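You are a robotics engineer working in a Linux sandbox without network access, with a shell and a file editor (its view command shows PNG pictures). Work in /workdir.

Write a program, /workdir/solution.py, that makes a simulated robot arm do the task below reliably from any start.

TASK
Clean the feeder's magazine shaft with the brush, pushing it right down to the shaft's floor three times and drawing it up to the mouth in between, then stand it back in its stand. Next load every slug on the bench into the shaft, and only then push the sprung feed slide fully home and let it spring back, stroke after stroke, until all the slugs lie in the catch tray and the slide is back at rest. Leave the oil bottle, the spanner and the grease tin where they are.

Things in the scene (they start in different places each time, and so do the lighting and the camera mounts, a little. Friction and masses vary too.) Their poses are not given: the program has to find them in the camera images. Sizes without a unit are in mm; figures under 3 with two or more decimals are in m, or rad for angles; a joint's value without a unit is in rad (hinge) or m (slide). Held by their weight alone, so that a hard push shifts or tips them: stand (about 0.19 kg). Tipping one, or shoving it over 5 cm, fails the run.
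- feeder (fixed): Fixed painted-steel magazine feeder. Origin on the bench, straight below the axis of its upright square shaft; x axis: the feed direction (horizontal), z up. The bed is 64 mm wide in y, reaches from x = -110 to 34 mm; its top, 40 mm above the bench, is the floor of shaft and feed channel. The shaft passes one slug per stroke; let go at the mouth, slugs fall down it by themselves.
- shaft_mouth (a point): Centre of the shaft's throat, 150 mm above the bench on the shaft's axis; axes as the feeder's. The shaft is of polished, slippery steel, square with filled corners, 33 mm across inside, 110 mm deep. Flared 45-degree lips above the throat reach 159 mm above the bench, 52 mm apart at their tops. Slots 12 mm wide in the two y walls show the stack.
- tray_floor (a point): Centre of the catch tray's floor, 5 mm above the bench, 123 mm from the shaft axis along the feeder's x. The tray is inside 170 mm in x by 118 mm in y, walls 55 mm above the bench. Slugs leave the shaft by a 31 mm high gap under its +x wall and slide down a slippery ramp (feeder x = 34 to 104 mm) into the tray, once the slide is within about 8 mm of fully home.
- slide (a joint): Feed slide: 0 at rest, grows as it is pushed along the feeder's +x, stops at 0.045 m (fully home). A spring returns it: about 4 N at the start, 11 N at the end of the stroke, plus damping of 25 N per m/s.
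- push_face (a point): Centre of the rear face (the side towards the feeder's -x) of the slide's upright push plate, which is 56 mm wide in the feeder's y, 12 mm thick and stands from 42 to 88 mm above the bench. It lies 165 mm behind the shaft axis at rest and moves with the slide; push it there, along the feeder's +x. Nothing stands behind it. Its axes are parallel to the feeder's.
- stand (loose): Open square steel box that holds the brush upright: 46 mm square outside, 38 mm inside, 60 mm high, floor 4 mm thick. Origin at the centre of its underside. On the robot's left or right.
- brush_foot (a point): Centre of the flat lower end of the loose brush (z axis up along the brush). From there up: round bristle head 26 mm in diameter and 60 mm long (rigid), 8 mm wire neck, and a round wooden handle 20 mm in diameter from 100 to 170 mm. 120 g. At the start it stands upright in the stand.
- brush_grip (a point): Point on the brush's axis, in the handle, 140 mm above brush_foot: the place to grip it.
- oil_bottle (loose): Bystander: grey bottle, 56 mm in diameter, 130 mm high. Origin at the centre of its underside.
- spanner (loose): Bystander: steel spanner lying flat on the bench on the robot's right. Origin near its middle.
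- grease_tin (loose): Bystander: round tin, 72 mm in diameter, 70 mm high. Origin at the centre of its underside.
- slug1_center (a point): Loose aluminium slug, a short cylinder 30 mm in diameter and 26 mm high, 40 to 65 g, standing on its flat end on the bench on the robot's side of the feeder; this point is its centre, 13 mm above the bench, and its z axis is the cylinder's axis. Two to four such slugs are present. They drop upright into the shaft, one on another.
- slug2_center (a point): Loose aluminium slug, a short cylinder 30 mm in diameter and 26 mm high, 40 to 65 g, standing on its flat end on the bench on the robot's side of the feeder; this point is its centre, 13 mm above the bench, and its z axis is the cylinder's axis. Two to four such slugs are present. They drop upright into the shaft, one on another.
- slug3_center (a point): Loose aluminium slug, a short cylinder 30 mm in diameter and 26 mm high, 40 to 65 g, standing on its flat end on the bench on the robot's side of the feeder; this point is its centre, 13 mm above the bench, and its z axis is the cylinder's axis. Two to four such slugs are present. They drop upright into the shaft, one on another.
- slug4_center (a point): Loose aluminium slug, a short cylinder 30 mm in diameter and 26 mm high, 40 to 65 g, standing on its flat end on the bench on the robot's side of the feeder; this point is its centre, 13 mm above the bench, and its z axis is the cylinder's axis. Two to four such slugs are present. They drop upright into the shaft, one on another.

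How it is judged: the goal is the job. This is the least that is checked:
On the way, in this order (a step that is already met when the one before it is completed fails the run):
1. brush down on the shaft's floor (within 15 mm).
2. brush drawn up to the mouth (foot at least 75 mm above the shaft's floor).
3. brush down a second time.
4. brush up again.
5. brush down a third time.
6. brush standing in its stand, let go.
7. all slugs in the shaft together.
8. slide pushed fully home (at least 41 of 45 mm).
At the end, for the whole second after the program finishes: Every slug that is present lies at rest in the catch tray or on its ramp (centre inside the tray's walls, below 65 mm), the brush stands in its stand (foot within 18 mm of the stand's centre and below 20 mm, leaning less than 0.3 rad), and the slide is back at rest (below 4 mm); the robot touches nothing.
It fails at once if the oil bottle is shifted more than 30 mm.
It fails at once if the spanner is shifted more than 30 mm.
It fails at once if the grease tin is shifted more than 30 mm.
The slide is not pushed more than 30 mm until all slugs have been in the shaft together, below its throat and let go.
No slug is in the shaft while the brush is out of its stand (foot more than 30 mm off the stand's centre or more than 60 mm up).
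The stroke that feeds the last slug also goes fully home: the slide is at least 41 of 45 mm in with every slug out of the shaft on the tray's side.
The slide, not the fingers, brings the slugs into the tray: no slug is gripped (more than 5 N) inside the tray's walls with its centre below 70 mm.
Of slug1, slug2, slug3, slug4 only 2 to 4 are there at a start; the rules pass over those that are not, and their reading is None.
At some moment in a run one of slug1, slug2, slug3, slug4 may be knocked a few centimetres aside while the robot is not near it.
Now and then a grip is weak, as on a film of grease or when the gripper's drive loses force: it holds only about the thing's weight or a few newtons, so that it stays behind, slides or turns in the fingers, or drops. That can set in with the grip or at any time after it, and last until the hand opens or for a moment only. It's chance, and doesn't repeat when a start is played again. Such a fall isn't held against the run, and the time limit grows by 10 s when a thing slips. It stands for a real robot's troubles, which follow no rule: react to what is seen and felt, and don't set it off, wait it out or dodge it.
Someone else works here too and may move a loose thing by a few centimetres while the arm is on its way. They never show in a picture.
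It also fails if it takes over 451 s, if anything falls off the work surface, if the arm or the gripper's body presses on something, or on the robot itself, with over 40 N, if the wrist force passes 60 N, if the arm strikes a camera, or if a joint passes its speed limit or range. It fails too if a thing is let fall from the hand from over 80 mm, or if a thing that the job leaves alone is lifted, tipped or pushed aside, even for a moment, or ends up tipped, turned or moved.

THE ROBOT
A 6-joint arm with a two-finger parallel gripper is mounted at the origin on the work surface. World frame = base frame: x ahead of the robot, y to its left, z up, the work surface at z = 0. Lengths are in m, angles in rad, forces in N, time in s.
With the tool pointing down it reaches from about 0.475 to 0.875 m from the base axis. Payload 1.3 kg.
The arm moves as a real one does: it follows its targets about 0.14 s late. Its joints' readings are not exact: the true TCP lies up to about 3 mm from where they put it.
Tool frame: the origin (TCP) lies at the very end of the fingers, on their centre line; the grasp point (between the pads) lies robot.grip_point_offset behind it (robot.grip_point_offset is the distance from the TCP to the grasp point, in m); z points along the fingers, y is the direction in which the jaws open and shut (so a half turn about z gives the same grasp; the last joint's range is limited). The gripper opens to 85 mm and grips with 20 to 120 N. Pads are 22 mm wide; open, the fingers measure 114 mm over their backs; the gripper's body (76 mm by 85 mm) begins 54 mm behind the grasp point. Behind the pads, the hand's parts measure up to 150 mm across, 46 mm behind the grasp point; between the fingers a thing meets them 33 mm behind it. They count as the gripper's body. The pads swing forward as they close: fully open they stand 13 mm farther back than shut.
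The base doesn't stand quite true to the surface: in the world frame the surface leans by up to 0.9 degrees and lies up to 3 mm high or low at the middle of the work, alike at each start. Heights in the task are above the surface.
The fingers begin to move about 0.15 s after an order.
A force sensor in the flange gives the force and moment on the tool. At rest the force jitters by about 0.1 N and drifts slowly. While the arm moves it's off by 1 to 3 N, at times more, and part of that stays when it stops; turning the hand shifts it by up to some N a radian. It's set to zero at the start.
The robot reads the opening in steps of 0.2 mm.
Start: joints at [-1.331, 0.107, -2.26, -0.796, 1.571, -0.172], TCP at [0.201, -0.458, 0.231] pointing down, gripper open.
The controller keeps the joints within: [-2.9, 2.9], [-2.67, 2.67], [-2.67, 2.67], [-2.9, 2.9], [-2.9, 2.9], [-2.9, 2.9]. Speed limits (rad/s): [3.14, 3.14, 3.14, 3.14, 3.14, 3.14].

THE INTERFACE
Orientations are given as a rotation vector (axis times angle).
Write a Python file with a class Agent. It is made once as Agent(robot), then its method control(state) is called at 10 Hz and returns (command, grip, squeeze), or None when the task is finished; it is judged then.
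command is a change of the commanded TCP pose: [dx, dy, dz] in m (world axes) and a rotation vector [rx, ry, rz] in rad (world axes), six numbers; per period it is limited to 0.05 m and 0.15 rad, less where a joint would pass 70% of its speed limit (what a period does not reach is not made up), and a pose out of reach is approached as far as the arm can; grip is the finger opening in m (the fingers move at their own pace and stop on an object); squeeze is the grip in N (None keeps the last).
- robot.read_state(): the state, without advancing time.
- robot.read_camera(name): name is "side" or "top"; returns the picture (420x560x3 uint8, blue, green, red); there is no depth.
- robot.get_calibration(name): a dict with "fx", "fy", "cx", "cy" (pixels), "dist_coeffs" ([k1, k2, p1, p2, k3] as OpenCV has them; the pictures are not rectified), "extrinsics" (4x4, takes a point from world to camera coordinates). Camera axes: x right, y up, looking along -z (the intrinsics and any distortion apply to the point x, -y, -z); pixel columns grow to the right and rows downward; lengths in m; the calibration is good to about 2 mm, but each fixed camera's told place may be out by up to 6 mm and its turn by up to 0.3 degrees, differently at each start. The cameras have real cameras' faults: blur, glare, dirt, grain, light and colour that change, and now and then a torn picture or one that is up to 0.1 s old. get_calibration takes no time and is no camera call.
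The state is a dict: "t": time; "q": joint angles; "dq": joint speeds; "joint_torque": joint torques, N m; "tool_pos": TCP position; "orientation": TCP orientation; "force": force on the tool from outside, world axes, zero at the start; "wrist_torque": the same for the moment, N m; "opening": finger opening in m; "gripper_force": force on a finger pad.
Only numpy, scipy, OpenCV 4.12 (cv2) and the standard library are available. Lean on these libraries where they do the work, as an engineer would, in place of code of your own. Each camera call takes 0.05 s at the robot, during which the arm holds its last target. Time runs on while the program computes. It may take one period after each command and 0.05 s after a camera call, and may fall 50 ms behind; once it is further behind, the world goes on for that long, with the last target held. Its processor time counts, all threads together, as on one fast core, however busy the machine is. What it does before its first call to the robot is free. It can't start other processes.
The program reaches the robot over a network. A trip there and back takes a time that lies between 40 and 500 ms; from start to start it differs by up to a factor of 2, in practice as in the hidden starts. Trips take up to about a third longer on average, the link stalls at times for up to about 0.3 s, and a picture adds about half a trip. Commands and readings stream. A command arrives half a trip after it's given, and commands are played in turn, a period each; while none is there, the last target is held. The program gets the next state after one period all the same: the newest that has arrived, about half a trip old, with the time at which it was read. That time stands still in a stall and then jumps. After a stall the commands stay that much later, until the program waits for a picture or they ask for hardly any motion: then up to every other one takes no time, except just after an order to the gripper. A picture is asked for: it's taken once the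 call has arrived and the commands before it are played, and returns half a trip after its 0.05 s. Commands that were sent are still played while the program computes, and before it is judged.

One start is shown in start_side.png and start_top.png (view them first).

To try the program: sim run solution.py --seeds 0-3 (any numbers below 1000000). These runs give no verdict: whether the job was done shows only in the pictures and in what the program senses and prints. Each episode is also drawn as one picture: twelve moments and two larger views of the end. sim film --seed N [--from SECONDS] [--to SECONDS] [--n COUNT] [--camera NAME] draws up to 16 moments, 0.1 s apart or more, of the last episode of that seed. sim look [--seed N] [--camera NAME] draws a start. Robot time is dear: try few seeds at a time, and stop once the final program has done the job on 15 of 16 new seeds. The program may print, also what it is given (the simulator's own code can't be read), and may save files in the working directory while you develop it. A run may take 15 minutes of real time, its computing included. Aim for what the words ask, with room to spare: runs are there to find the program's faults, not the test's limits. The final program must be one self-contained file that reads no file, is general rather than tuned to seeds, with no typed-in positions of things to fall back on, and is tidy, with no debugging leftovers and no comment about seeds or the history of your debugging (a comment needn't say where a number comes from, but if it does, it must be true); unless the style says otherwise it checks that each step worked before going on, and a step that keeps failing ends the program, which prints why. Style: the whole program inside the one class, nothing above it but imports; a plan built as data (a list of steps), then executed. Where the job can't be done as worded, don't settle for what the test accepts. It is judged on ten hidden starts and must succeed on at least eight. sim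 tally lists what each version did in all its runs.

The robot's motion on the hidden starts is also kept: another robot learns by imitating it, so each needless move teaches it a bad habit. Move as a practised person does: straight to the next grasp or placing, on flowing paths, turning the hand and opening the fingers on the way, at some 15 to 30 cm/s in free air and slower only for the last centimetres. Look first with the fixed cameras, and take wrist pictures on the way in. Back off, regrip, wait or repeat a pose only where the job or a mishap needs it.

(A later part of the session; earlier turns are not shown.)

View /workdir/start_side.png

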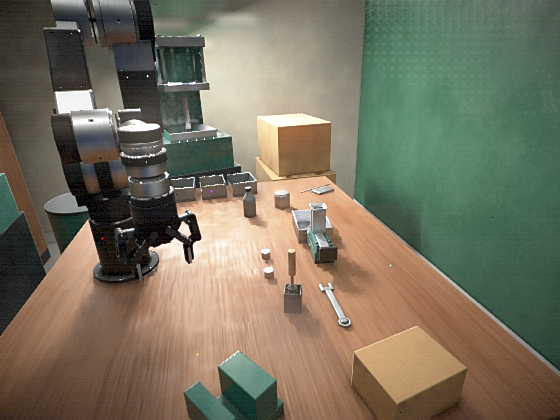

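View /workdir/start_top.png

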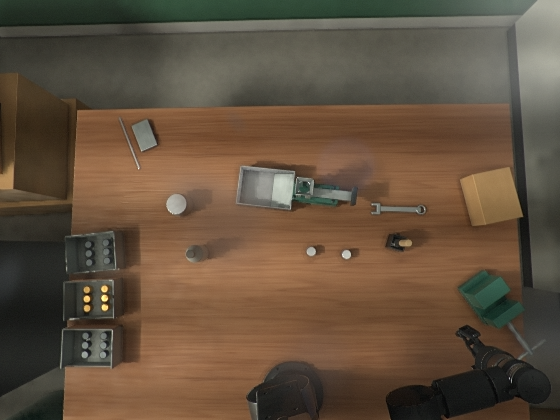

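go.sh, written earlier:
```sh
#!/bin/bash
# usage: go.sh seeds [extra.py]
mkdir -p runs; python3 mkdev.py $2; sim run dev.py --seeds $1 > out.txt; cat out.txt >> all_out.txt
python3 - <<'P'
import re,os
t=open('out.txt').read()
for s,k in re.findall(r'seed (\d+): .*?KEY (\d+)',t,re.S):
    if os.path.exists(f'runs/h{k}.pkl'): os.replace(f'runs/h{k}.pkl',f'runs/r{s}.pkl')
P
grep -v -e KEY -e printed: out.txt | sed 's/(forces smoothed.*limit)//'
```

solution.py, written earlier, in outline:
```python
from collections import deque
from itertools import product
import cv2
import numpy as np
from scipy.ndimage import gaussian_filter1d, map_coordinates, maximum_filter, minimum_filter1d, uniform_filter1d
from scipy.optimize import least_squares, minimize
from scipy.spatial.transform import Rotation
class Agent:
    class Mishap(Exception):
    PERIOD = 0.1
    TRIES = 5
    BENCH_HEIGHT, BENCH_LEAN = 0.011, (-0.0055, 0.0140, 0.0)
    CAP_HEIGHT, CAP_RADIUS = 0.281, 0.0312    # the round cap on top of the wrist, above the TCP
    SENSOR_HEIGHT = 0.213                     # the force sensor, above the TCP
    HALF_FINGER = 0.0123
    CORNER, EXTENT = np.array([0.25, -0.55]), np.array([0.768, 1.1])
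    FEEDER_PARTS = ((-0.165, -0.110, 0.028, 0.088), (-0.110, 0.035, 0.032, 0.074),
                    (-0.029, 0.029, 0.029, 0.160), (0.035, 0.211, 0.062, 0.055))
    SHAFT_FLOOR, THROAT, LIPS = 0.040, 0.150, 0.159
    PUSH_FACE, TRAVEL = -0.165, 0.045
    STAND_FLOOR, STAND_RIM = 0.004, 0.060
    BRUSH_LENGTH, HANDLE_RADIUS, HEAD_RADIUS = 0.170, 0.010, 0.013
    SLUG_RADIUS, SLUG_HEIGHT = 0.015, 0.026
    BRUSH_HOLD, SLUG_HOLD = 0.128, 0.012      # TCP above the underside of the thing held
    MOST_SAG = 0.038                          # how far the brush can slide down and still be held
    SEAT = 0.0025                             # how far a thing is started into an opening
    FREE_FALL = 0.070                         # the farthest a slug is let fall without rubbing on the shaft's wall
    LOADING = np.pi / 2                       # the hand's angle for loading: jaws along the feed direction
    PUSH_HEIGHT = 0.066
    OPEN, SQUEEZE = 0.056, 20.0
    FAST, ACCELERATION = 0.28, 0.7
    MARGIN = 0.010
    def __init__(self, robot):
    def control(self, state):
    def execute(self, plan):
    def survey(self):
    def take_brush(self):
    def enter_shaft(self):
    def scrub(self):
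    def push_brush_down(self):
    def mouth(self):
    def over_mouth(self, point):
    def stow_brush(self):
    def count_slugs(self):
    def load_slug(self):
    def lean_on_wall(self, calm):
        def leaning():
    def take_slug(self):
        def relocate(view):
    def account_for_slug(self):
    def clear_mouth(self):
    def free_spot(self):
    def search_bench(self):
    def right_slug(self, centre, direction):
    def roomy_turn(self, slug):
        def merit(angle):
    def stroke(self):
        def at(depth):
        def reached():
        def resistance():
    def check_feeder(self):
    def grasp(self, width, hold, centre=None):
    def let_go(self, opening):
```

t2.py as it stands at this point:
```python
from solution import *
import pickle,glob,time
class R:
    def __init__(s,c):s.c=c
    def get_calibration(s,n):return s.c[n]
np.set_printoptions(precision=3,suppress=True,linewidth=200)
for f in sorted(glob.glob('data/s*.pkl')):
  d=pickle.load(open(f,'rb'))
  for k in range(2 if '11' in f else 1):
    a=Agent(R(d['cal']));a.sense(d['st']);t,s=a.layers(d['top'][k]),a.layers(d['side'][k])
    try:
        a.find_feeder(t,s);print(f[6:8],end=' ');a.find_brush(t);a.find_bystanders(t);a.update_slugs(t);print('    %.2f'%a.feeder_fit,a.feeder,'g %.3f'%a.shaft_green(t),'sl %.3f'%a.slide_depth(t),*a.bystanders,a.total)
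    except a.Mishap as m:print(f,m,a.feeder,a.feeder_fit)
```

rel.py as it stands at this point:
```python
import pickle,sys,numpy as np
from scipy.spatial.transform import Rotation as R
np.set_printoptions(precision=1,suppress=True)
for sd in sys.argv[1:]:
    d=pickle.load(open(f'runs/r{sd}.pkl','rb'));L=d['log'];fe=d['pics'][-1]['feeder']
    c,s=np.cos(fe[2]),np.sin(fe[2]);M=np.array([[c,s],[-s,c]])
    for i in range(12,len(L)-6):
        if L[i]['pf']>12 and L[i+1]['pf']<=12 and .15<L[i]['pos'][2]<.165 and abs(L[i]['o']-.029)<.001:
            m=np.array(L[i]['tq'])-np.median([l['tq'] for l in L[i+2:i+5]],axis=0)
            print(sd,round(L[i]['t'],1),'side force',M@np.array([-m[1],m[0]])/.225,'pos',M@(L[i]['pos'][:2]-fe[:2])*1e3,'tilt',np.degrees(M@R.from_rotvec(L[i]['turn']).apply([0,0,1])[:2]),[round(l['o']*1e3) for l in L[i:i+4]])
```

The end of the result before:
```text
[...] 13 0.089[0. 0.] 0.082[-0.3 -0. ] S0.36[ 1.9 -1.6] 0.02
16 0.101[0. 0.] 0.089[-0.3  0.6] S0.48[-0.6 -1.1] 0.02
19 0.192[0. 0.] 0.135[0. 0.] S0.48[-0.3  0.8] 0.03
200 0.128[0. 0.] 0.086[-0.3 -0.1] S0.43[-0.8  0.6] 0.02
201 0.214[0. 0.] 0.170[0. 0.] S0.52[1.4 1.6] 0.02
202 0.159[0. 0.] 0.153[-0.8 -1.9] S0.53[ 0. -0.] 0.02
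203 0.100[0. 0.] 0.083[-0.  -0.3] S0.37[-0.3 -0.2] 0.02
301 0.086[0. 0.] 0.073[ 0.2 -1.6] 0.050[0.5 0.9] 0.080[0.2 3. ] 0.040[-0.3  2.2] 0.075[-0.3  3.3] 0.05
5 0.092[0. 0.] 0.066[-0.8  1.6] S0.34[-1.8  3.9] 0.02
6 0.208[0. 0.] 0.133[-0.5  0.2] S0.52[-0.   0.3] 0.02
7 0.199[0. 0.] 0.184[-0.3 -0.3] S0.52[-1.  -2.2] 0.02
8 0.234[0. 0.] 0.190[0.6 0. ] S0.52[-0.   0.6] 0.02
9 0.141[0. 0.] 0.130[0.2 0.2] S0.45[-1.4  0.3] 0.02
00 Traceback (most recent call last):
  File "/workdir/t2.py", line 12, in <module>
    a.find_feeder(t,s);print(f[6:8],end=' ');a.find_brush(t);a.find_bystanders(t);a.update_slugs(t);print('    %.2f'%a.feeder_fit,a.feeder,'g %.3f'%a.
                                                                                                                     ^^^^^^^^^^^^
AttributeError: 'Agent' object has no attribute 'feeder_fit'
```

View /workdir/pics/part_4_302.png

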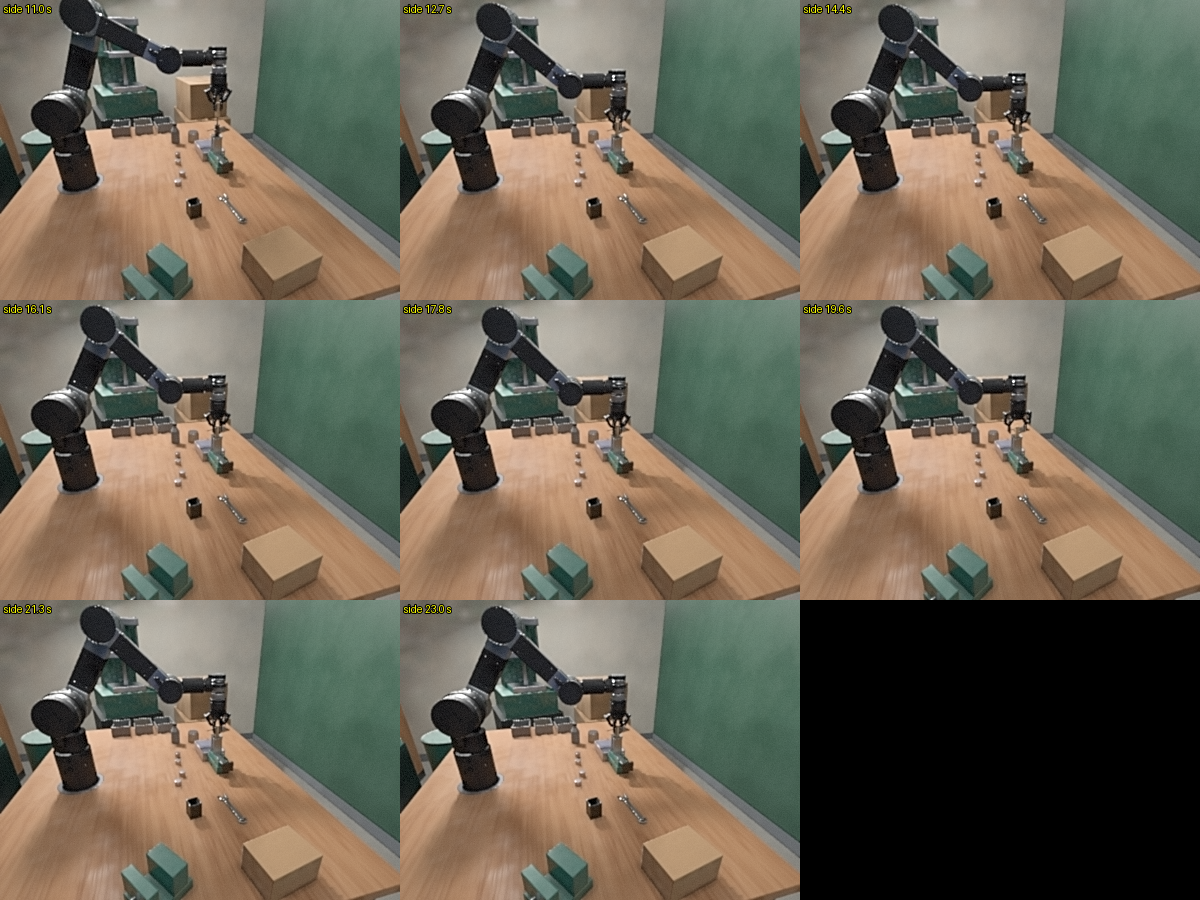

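```bash
cd /workdir && cat > t8.py <<'E'
import pickle,glob,numpy as np,solution,v2,io,contextlib
print(open('t2.py').read()[:600])
E
python3 t8.py; sed -i "s/'    %.2f'%a.feeder_fit,/'%.3f'%a.brush_score,a.stand,/" t2.py; python3 t2.py 2>&1 | cut -c1-130
```

```bash
cd /workdir && sim run solution.py --seeds 400-405 | tee fin2.txt | sed 's/(forces smoothed.*limit)//' | grep -v printed:; sim tally | tail -1
```

```text
from solution import *
import pickle,glob,time
class R:
    def __init__(s,c):s.c=c
    def get_calibration(s,n):return s.c[n]
np.set_printoptions(precision=3,suppress=True,linewidth=200)
for f in sorted(glob.glob('data/s*.pkl')):
  d=pickle.load(open(f,'rb'))
  for k in range(2 if '11' in f else 1):
    a=Agent(R(d['cal']));a.sense(d['st']);t,s=a.layers(d['top'][k]),a.layers(d['side'][k])
    try:
        a.find_feeder(t,s);print(f[6:8],end=' ');a.find_brush(t);a.find_bystanders(t);a.update_slugs(t);print('    %.2f'%a.feeder_fit,a.feeder,'g %.3f'%a.shaft_green(t),'sl %.3f'%a.slide_depth(t),*a
00 Traceback (most recent call last):
  File "/workdir/t2.py", line 12, in <module>
    a.find_feeder(t,s);print(f[6:8],end=' ');a.find_brush(t);a.find_bystanders(t);a.update_slugs(t);print('%.3f'%a.brush_score,a.s
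                                                                                                                                  
  File "/workdir/solution.py", line 1062, in slide_depth
    score = cv2.matchTemplate(self.slide_strip(view), self.slide_at_rest[:, 8:48], cv2.TM_CCOEFF_NORMED)
                                                      ~~~~~~~~~~~~~~~~~~^^^^^^^^^
TypeError: 'NoneType' object is not subscriptable
```

```text
seed 400: ran (72.28 s, 0.85 s of it while the program computed)
  peaks : {'wrist_N': 26.62, 'joint_speed': 0.4}; upsets: ['slug2 knocked at 54.2 s']
    Done after 70.8 s: shaft brushed, 4 slugs fed into the tray.
seed 401: ran (68.83 s, 0.95 s of it while the program computed)
  peaks : {'wrist_N': 33.93, 'joint_speed': 0.4}; upsets: ['slug1 was moved 19 mm at 5.6 s']
    Done after 67.3 s: shaft brushed, 3 slugs fed into the tray.
seed 402: ran (63.9 s, 0.98 s of it while the program computed)
  peaks : {'wrist_N': 19.02, 'joint_speed': 0.46}; upsets: ['slug1 was moved 20 mm at 3.5 s']
    Done after 62.4 s: shaft brushed, 2 slugs fed into the tray.
seed 403: ran (65.78 s, 0.94 s of it while the program computed)
  peaks : {'wrist_N': 25.66, 'joint_speed': 0.38}; upsets: ['slug1 was moved 28 mm at 4.9 s', 'slug1 knocked at 7.5 s']
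    Done after 64.3 s: shaft brushed, 3 slugs fed into the tray.
seed 404: ran (63.85 s, 0.9 s of it while the program computed)
  peaks : {'wrist_N': 24.68, 'joint_speed': 0.4}; upsets: ['slug1 was moved 27 mm at 4.9 s', 'slug2 knocked at 57.9 s']
    Done after 62.4 s: shaft brushed, 3 slugs fed into the tray.
seed 405: ran (76.71 s, 0.84 s of it while the program computed)
  peaks : {'wrist_N': 25.95, 'joint_speed': 0.4}; upsets: ['slug3 knocked at 57.5 s']
    32.0 s, load a slug: it has slipped out of the fingers.
    Done after 75.3 s: shaft brushed, 4 slugs fed into the tray.
seed 400 drawn, picture: /workdir/pics/film_108_400.png
seed 401 drawn, picture: /workdir/pics/film_108_401.png
seed 402 drawn, picture: /workdir/pics/film_108_402.png
seed 403 drawn, picture: /workdir/pics/film_108_403.png
seed 404 drawn, picture: /workdir/pics/film_108_404.png
seed 405 drawn, picture: /workdir/pics/film_108_405.png
6 run
version 34, solution.py as it stands: 6 runs, on seeds 400-405; peak wrist force 34 N, highest fall 70 mm, largest shift of a thing to be left alone 0 mm
```

```bash
cd /workdir && sed -i "s/'sl %.3f'%a.slide_depth(t),//" t2.py; python3 t2.py 2>&1 | cut -c1-62 | paste - - ; cat > fin.py <<'E'
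import sys,glob,re,os,subprocess,cv2,numpy as np
o=[]
for sd in sys.argv[1:]:
    out=subprocess.run(['sim','look','--seed',sd,'--camera','top'],capture_output=True,text=True).stdout
    a=cv2.imread(re.search(r'(/\S+\.png)',out).group(1));a=cv2.resize(a,(600,450))
    f=cv2.imread(max(glob.glob(f'pics/film_*_{sd}.png'),key=os.path.getmtime))
    for im in(a[150:325,160:455],f[675:,:600][150:325,160:455],f[675:,600:][130:370,200:450]):
        im=cv2.resize(im,(int(im.shape[1]*230/im.shape[0]),230),interpolation=cv2.INTER_CUBIC);cv2.putText(im,sd,(4,18),0,.7,(0,255,255),2);o.append(im)
while len(o)%6:o.append(0*o[-3])
cv2.imwrite('z2.png',np.vstack([np.hstack(o[i:i+6]) for i in range(0,len(o),6)]))
E
python3 fin.py 400 401 402 403 404 405
```

View /workdir/z2.png

```text
00 0.116 [0.478 0.357] [ 0.653 -0.022  1.386] g 0.177 [ 0.493 	01 0.190 [0.468 0.309] [0.64  0.052 1.741] g 0.169 [0.565 0.37
02 0.218 [0.463 0.338] [ 0.644 -0.019  1.414] g 0.242 [0.595 0	03 0.224 [0.485 0.301] [ 0.634 -0.029  1.601] g 0.063 [ 0.448 
04 0.129 [0.492 0.333] [0.655 0.004 1.408] g 0.077 [0.577 0.37	05 0.093 [ 0.444 -0.335] [0.652 0.031 1.479] g 0.133 [0.445 0.
06 0.209 [ 0.498 -0.322] [ 0.644 -0.016  1.525] g 0.233 [0.583	07 0.200 [0.488 0.324] [0.649 0.039 1.468] g 0.170 [0.577 0.35
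08 0.238 [ 0.491 -0.34 ] [0.639 0.045 1.679] g 0.092 [0.571 0.	09 0.165 [ 0.489 -0.301] [ 0.662 -0.018  1.671] g 0.140 [0.586
10 0.132 [0.466 0.357] [ 0.658 -0.027  1.435] g 0.216 [0.598 0	11 0.045 [ 0.443 -0.303] [0.626 0.    1.392] g 0.000 [0.49  0.
Traceback (most recent call last):	  File "/workdir/t2.py", line 12, in <module>
  File "/workdir/solution.py", line 879, in find_feeder	    raise self.Mishap("the feeder is not to be seen")
solution.Agent.Mishap: the feeder is not to be seen	
During handling of the above exception, another exception occu	
Traceback (most recent call last):	  File "/workdir/t2.py", line 13, in <module>
AttributeError: 'Agent' object has no attribute 'feeder_fit'
```

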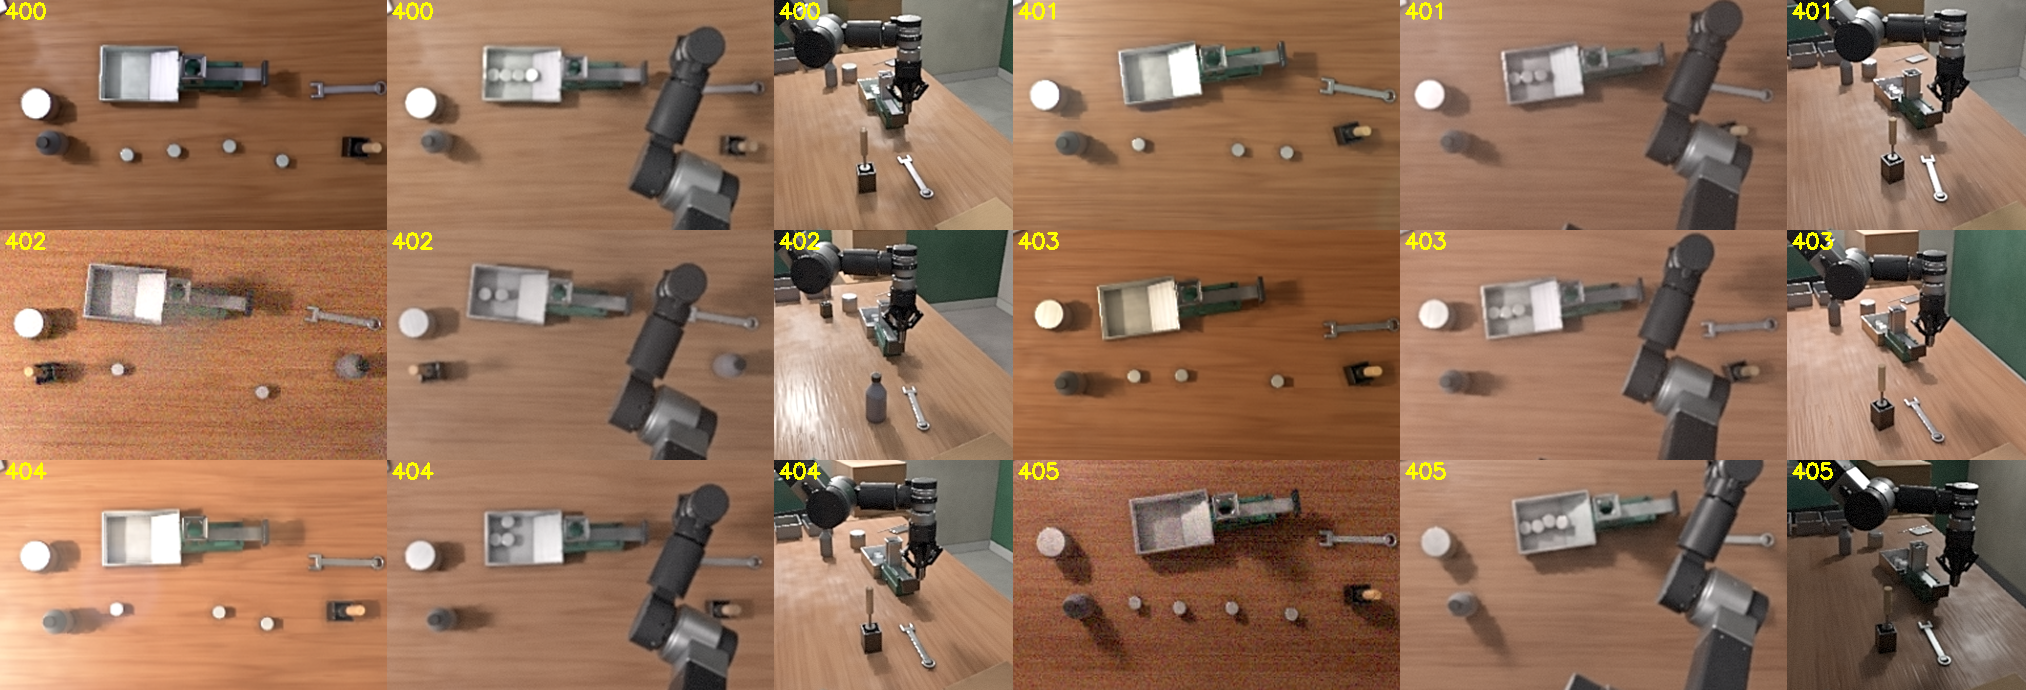

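```bash
cd /workdir && sim run solution.py --seeds 406-410 | tee fin3.txt | sed 's/(forces smoothed.*limit)//' | grep -v -e printed: -e drawn; sim tally | tail -1; python3 fin.py 406 407 408 409 410
```

View /workdir/z2.png

```text
seed 406: stopped at 63.13 s: the force at the wrist passed 60 N (63.13 s, 0.92 s of it while the program computed)
  peaks : {'wrist_N': 60.94, 'joint_speed': 0.42}; upsets: ['slug4 knocked at 22.4 s']
seed 407: ran (61.62 s, 0.65 s of it while the program computed)
  peaks : {'wrist_N': 26.08, 'joint_speed': 0.35}; upsets: ['slug3 knocked at 45.0 s']
    Done after 60.2 s: shaft brushed, 3 slugs fed into the tray.
seed 408: ran (75.1 s, 0.88 s of it while the program computed)
  peaks : {'wrist_N': 19.26, 'joint_speed': 0.48}; upsets: ['slug1 was moved 26 mm at 3.3 s', 'slug2 knocked at 33.3 s']
    Done after 73.6 s: shaft brushed, 3 slugs fed into the tray.
seed 409: stopped at 52.98 s: the force at the wrist passed 60 N (52.98 s, 0.79 s of it while the program computed)
  peaks : {'wrist_N': 61.54, 'joint_speed': 0.52}
seed 410: ran (77.78 s, 0.88 s of it while the program computed)
  peaks : {'wrist_N': 21.4, 'joint_speed': 0.4}; upsets: ['slug1 knocked at 57.9 s']
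    Done after 76.3 s: shaft brushed, 4 slugs fed into the tray.
5 run
version 34, solution.py as it stands: 11 runs, on seeds 400-410; peak wrist force 62 N, highest fall 70 mm, largest shift of a thing to be left alone 0 mm
```

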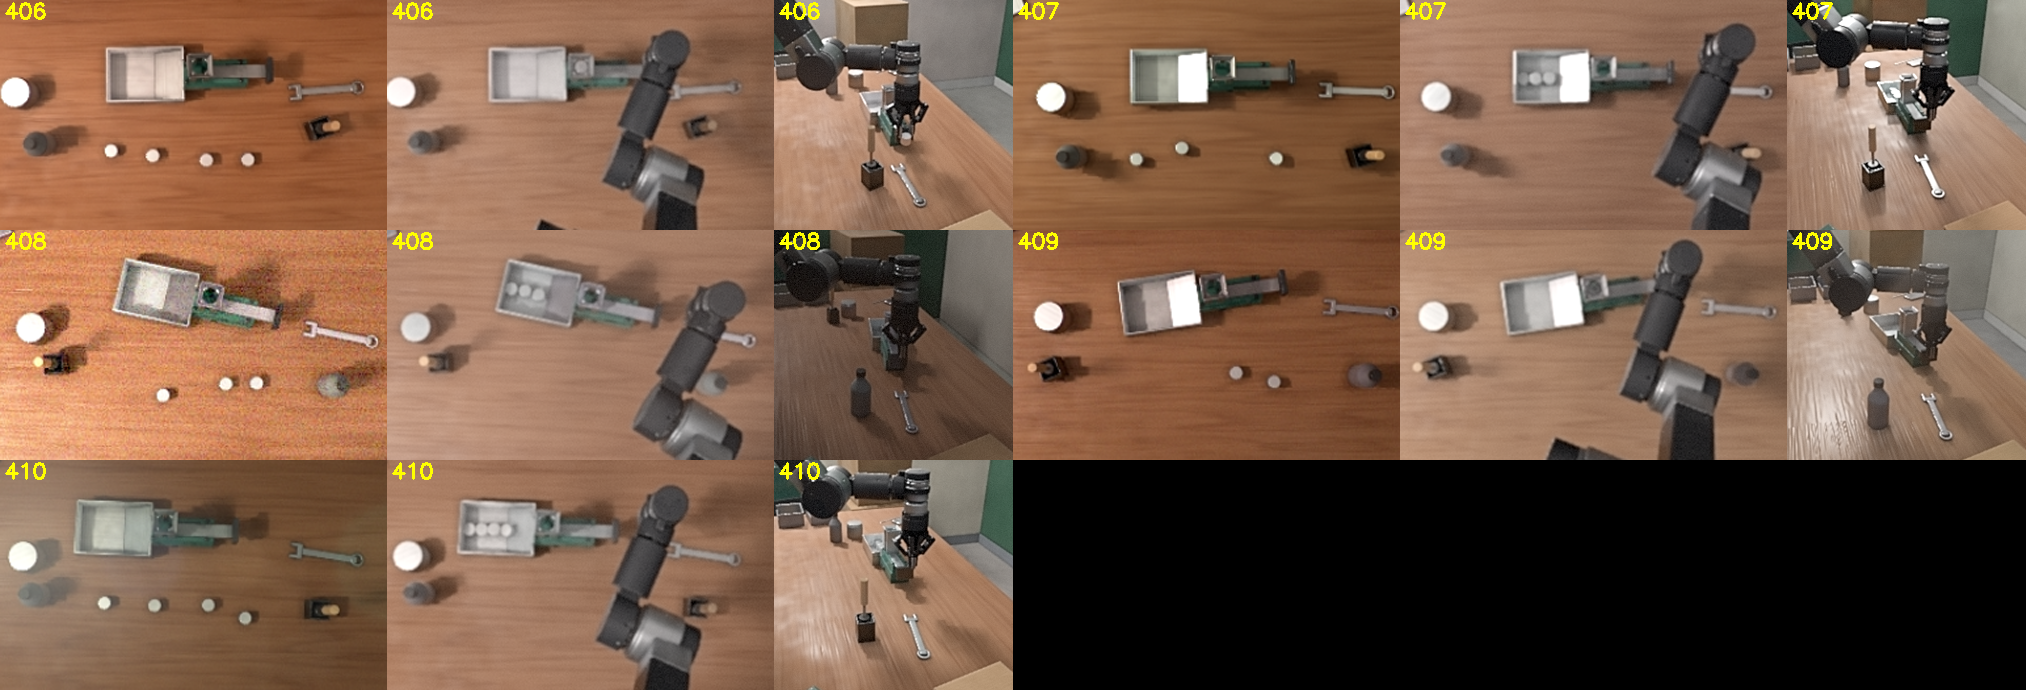

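```bash
cd /workdir && cat > x_j.py <<'E'
class Agent(Logged):
    def stroke(s):
        at=lambda d:s.on_feeder(s.PUSH_FACE-s.HALF_FINGER+d,0,.066)
        s.grip=0;s.tag='end'
        yield from s.travel(at(-.012),turn=s.upright());yield from s.look_at_rest();s.look('side')
        c=s.calm_load();r=lambda:(c-s.load)[:3]@s.forward();dep=lambda:(s.position-at(0))@s.forward()
        for k in range(3):
            yield from s.move([(at(-.002),.05,0)]);P=[]
            def st():P.append((round(float(dep()*1e3),1),round(float(r()),1)));return r()>16
            j=yield from s.move([(at(.052),.006,0)],st)
            for i in range(8):st();yield from s.pause(1)
            print(P[::3]);s.look('top')
            yield from s.move([(at(-.01),.05,0)]);yield from s.look_at_rest()
        raise SystemError
E
./go.sh 406,409 x_j.py; python3 rel.py 406 409; cat > st2.py <<'E'
import pickle,sys,numpy as np,cv2
from solution import Agent
o=[]
for sd in sys.argv[1:]:
    d=pickle.load(open(f'runs/r{sd}.pkl','rb'))
    class R:
        def get_calibration(s,n):return d['cal'][n]
    a=Agent(R());P=[p for p in d['pics'] if p['name']=='top' and p['tag'][:3] in('loa','end')]
    for p in P:
        a.errors=p['errors'];a.feeder=p['feeder']
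        x,y=np.meshgrid(np.arange(-.04,.06,.0003),np.arange(.035,-.035,-.0003))
        px=a.project('top',a.place(a.feeder,np.dstack([x,y,0*x+.066]))).astype('f4')
        im=cv2.remap(p['im'],px,None,cv2.INTER_CUBIC);im=np.uint8(np.clip((im-np.percentile(im,1))*255./(np.percentile(im,99)-np.percentile(im,1)),0,255))
        for k in(-15,0):cv2.line(im,(int(133+k/.3),112),(int(133+k/.3),122),(0,0,255))
        cv2.putText(im,'%s %.0f'%(sd,p['st']['t']),(4,18),0,.5,(0,255,255),2);o.append(im)
    while len(o)%6:o.append(0*o[0])
cv2.imwrite('z.png',np.vstack([np.hstack(o[i:i+6]) for i in range(0,len(o),6)]))
E
python3 st2.py 406 409
```

View /workdir/z.png

```text
seed 406: ran (109.8 s, 1.3 s of it while the program computed)
  peaks : {'wrist_N': 15.79, 'joint_speed': 0.42}; upsets: ['slug4 knocked at 22.4 s']
    50.6 s, load a slug: it has slipped out of the fingers.
    [(-12.1, 0.4), (-9.5, 0.6), (-1.7, 0.7), (-0.6, 0.9), (1.3, 0.6), (2.4, 2.5), (3.6, 5.2), (5.2, 6.0), (6.9, 6.2), (8.7, 6.5), (10.3, 6.7), (12.0, 7.4), (13.6, 7.6), (15.3, 8.1), (16.9, 8.0), (18.7, 8.7), (20.5, 8.1), (22.2, 9.0), (23.8, 9.4), (25.6, 9.7), (27.3, 9.6), (29.0, 10.0), (30.7, 9.9), (32.4, 10.1), (34.1, 10.7), (35.7, 10.6), (37.3, 10.5), (39.1, 10.9), (40.7, 11.5), (42.2, 11.5), (43.9, 11.3), (45.6, 11.7), (47.2, 12.0), (47.5, 13.3)]
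    [(-10.0, 0.1), (-8.0, 0.5), (-1.8, 0.6), (-0.7, 0.4), (1.2, 0.2), (2.4, 2.9), (3.5, 5.5), (5.2, 5.8), (6.7, 6.7), (8.5, 6.8), (10.1, 7.3), (11.8, 7.6), (13.5, 7.8), (15.2, 7.6), (16.9, 7.9), (18.5, 8.4), (20.2, 8.4), (21.9, 8.2), (23.6, 9.0), (25.3, 8.8), (27.0, 9.3), (28.6, 9.5), (30.3, 10.1), (32.1, 10.3), (33.7, 10.4), (35.3, 10.6), (37.1, 10.8), (38.7, 11.2), (40.4, 11.0), (41.9, 11.0), (43.6, 11.5), (45.3, 11.7), (47.1, 12.0), (47.4, 12.3)]
    [(-10.0, -0.2), (-8.4, 0.9), (-1.9, 0.6), (-0.7, 0.6), (1.2, 0.5), (2.4, 3.1), (3.4, 5.5), (5.1, 6.4), (6.7, 7.3), (8.4, 6.6), (10.2, 7.5), (11.9, 7.3), (13.5, 7.7), (15.2, 7.5), (16.7, 7.9), (18.5, 7.7), (20.1, 8.1), (21.9, 8.4), (23.6, 8.4), (25.2, 9.3), (27.0, 9.4), (28.7, 9.5), (30.3, 9.9), (32.1, 9.5), (33.7, 9.9), (35.4, 10.6), (37.0, 10.9), (38.6, 10.8), (40.4, 11.1), (41.9, 11.3), (43.6, 11.9), (45.3, 11.8), (46.9, 12.1), (47.4, 12.7)]
seed 409: ran (95.25 s, 1.09 s of it while the program computed)
  peaks : {'wrist_N': 25.86, 'joint_speed': 0.52}
    [(-12.3, -0.6), (-10.6, 0.2), (-1.6, -0.0), (-0.7, -0.1), (0.9, 2.1), (1.8, 4.3), (3.5, 5.5), (5.2, 5.7), (6.8, 5.6), (8.6, 5.9), (10.3, 6.5), (12.0, 6.6), (13.7, 7.2), (15.4, 7.6), (17.1, 7.5), (18.8, 7.6), (20.6, 8.5), (22.3, 8.0), (23.9, 8.5), (25.7, 8.5), (27.4, 8.7), (29.1, 8.5), (30.8, 9.2), (32.5, 9.5), (34.2, 9.4), (35.9, 10.2), (37.6, 10.0), (39.3, 10.3), (40.8, 10.7), (42.6, 10.9), (44.2, 10.7), (45.9, 10.8), (46.0, 15.8), (46.0, 18.6)]
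    [(-9.7, -1.0), (-8.3, -0.7), (-1.7, -0.5), (-0.7, -0.1), (1.0, 1.7), (1.8, 5.2), (3.5, 5.2), (5.2, 5.6), (6.9, 5.9), (8.6, 6.1), (10.3, 6.7), (12.0, 6.8), (13.7, 7.4), (15.4, 7.5), (17.1, 7.5), (18.8, 7.4), (20.4, 7.8), (22.1, 7.7), (23.8, 7.6), (25.5, 8.5), (27.2, 8.4), (28.9, 9.0), (30.6, 9.0), (32.3, 9.3), (33.9, 9.9), (35.7, 9.5), (37.4, 9.7), (39.1, 10.0), (40.5, 10.4), (42.3, 10.9), (43.9, 10.8), (45.6, 11.6), (46.1, 14.7), (46.1, 17.5)]
    [(-9.9, -0.8), (-8.5, -0.1), (-1.8, 0.2), (-0.7, -0.2), (0.9, 1.0), (1.8, 4.8), (3.4, 4.9), (5.1, 5.4), (6.8, 6.0), (8.5, 6.4), (10.2, 6.2), (11.9, 6.3), (13.6, 6.6), (15.3, 7.1), (17.0, 7.4), (18.6, 7.4), (20.4, 7.5), (22.0, 8.1), (23.6, 8.7), (25.4, 8.5), (27.1, 8.8), (28.7, 8.5), (30.4, 8.9), (32.2, 9.3), (33.9, 9.5), (35.6, 9.5), (37.3, 10.2), (39.0, 10.3), (40.7, 10.3), (42.2, 10.4), (44.0, 10.7), (45.6, 11.1), (46.0, 14.4), (46.0, 16.6)]
seed 406 drawn, picture: /workdir/pics/film_115_406.png
seed 409 drawn, picture: /workdir/pics/film_115_409.png
2 run
406 38.0 side force [ 1.6 -6. ] pos [0.5 2.6] tilt [ 0.1 -0.2] [29, 41, 55, 56]
406 46.2 side force [ 1.5 -5. ] pos [0.3 3.5] tilt [ 0.1 -0.1] [29, 40, 54, 56]
406 57.1 side force [ 0.1 -0. ] pos [-0.1 -0.3] tilt [-0.  0.] [29, 41, 55, 56]
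406 64.5 side force [0. 0.] pos [-0.1  0.2] tilt [-0.  0.] [29, 40, 55, 56]
409 41.4 side force [ 0.3 -6.3] pos [-0.   4.8] tilt [ 0.  -0.2] [29, 42, 56, 56]
409 49.8 side force [ 0.1 -6.1] pos [-0.   5.2] tilt [ 0.  -0.2] [29, 39, 52, 56]
```

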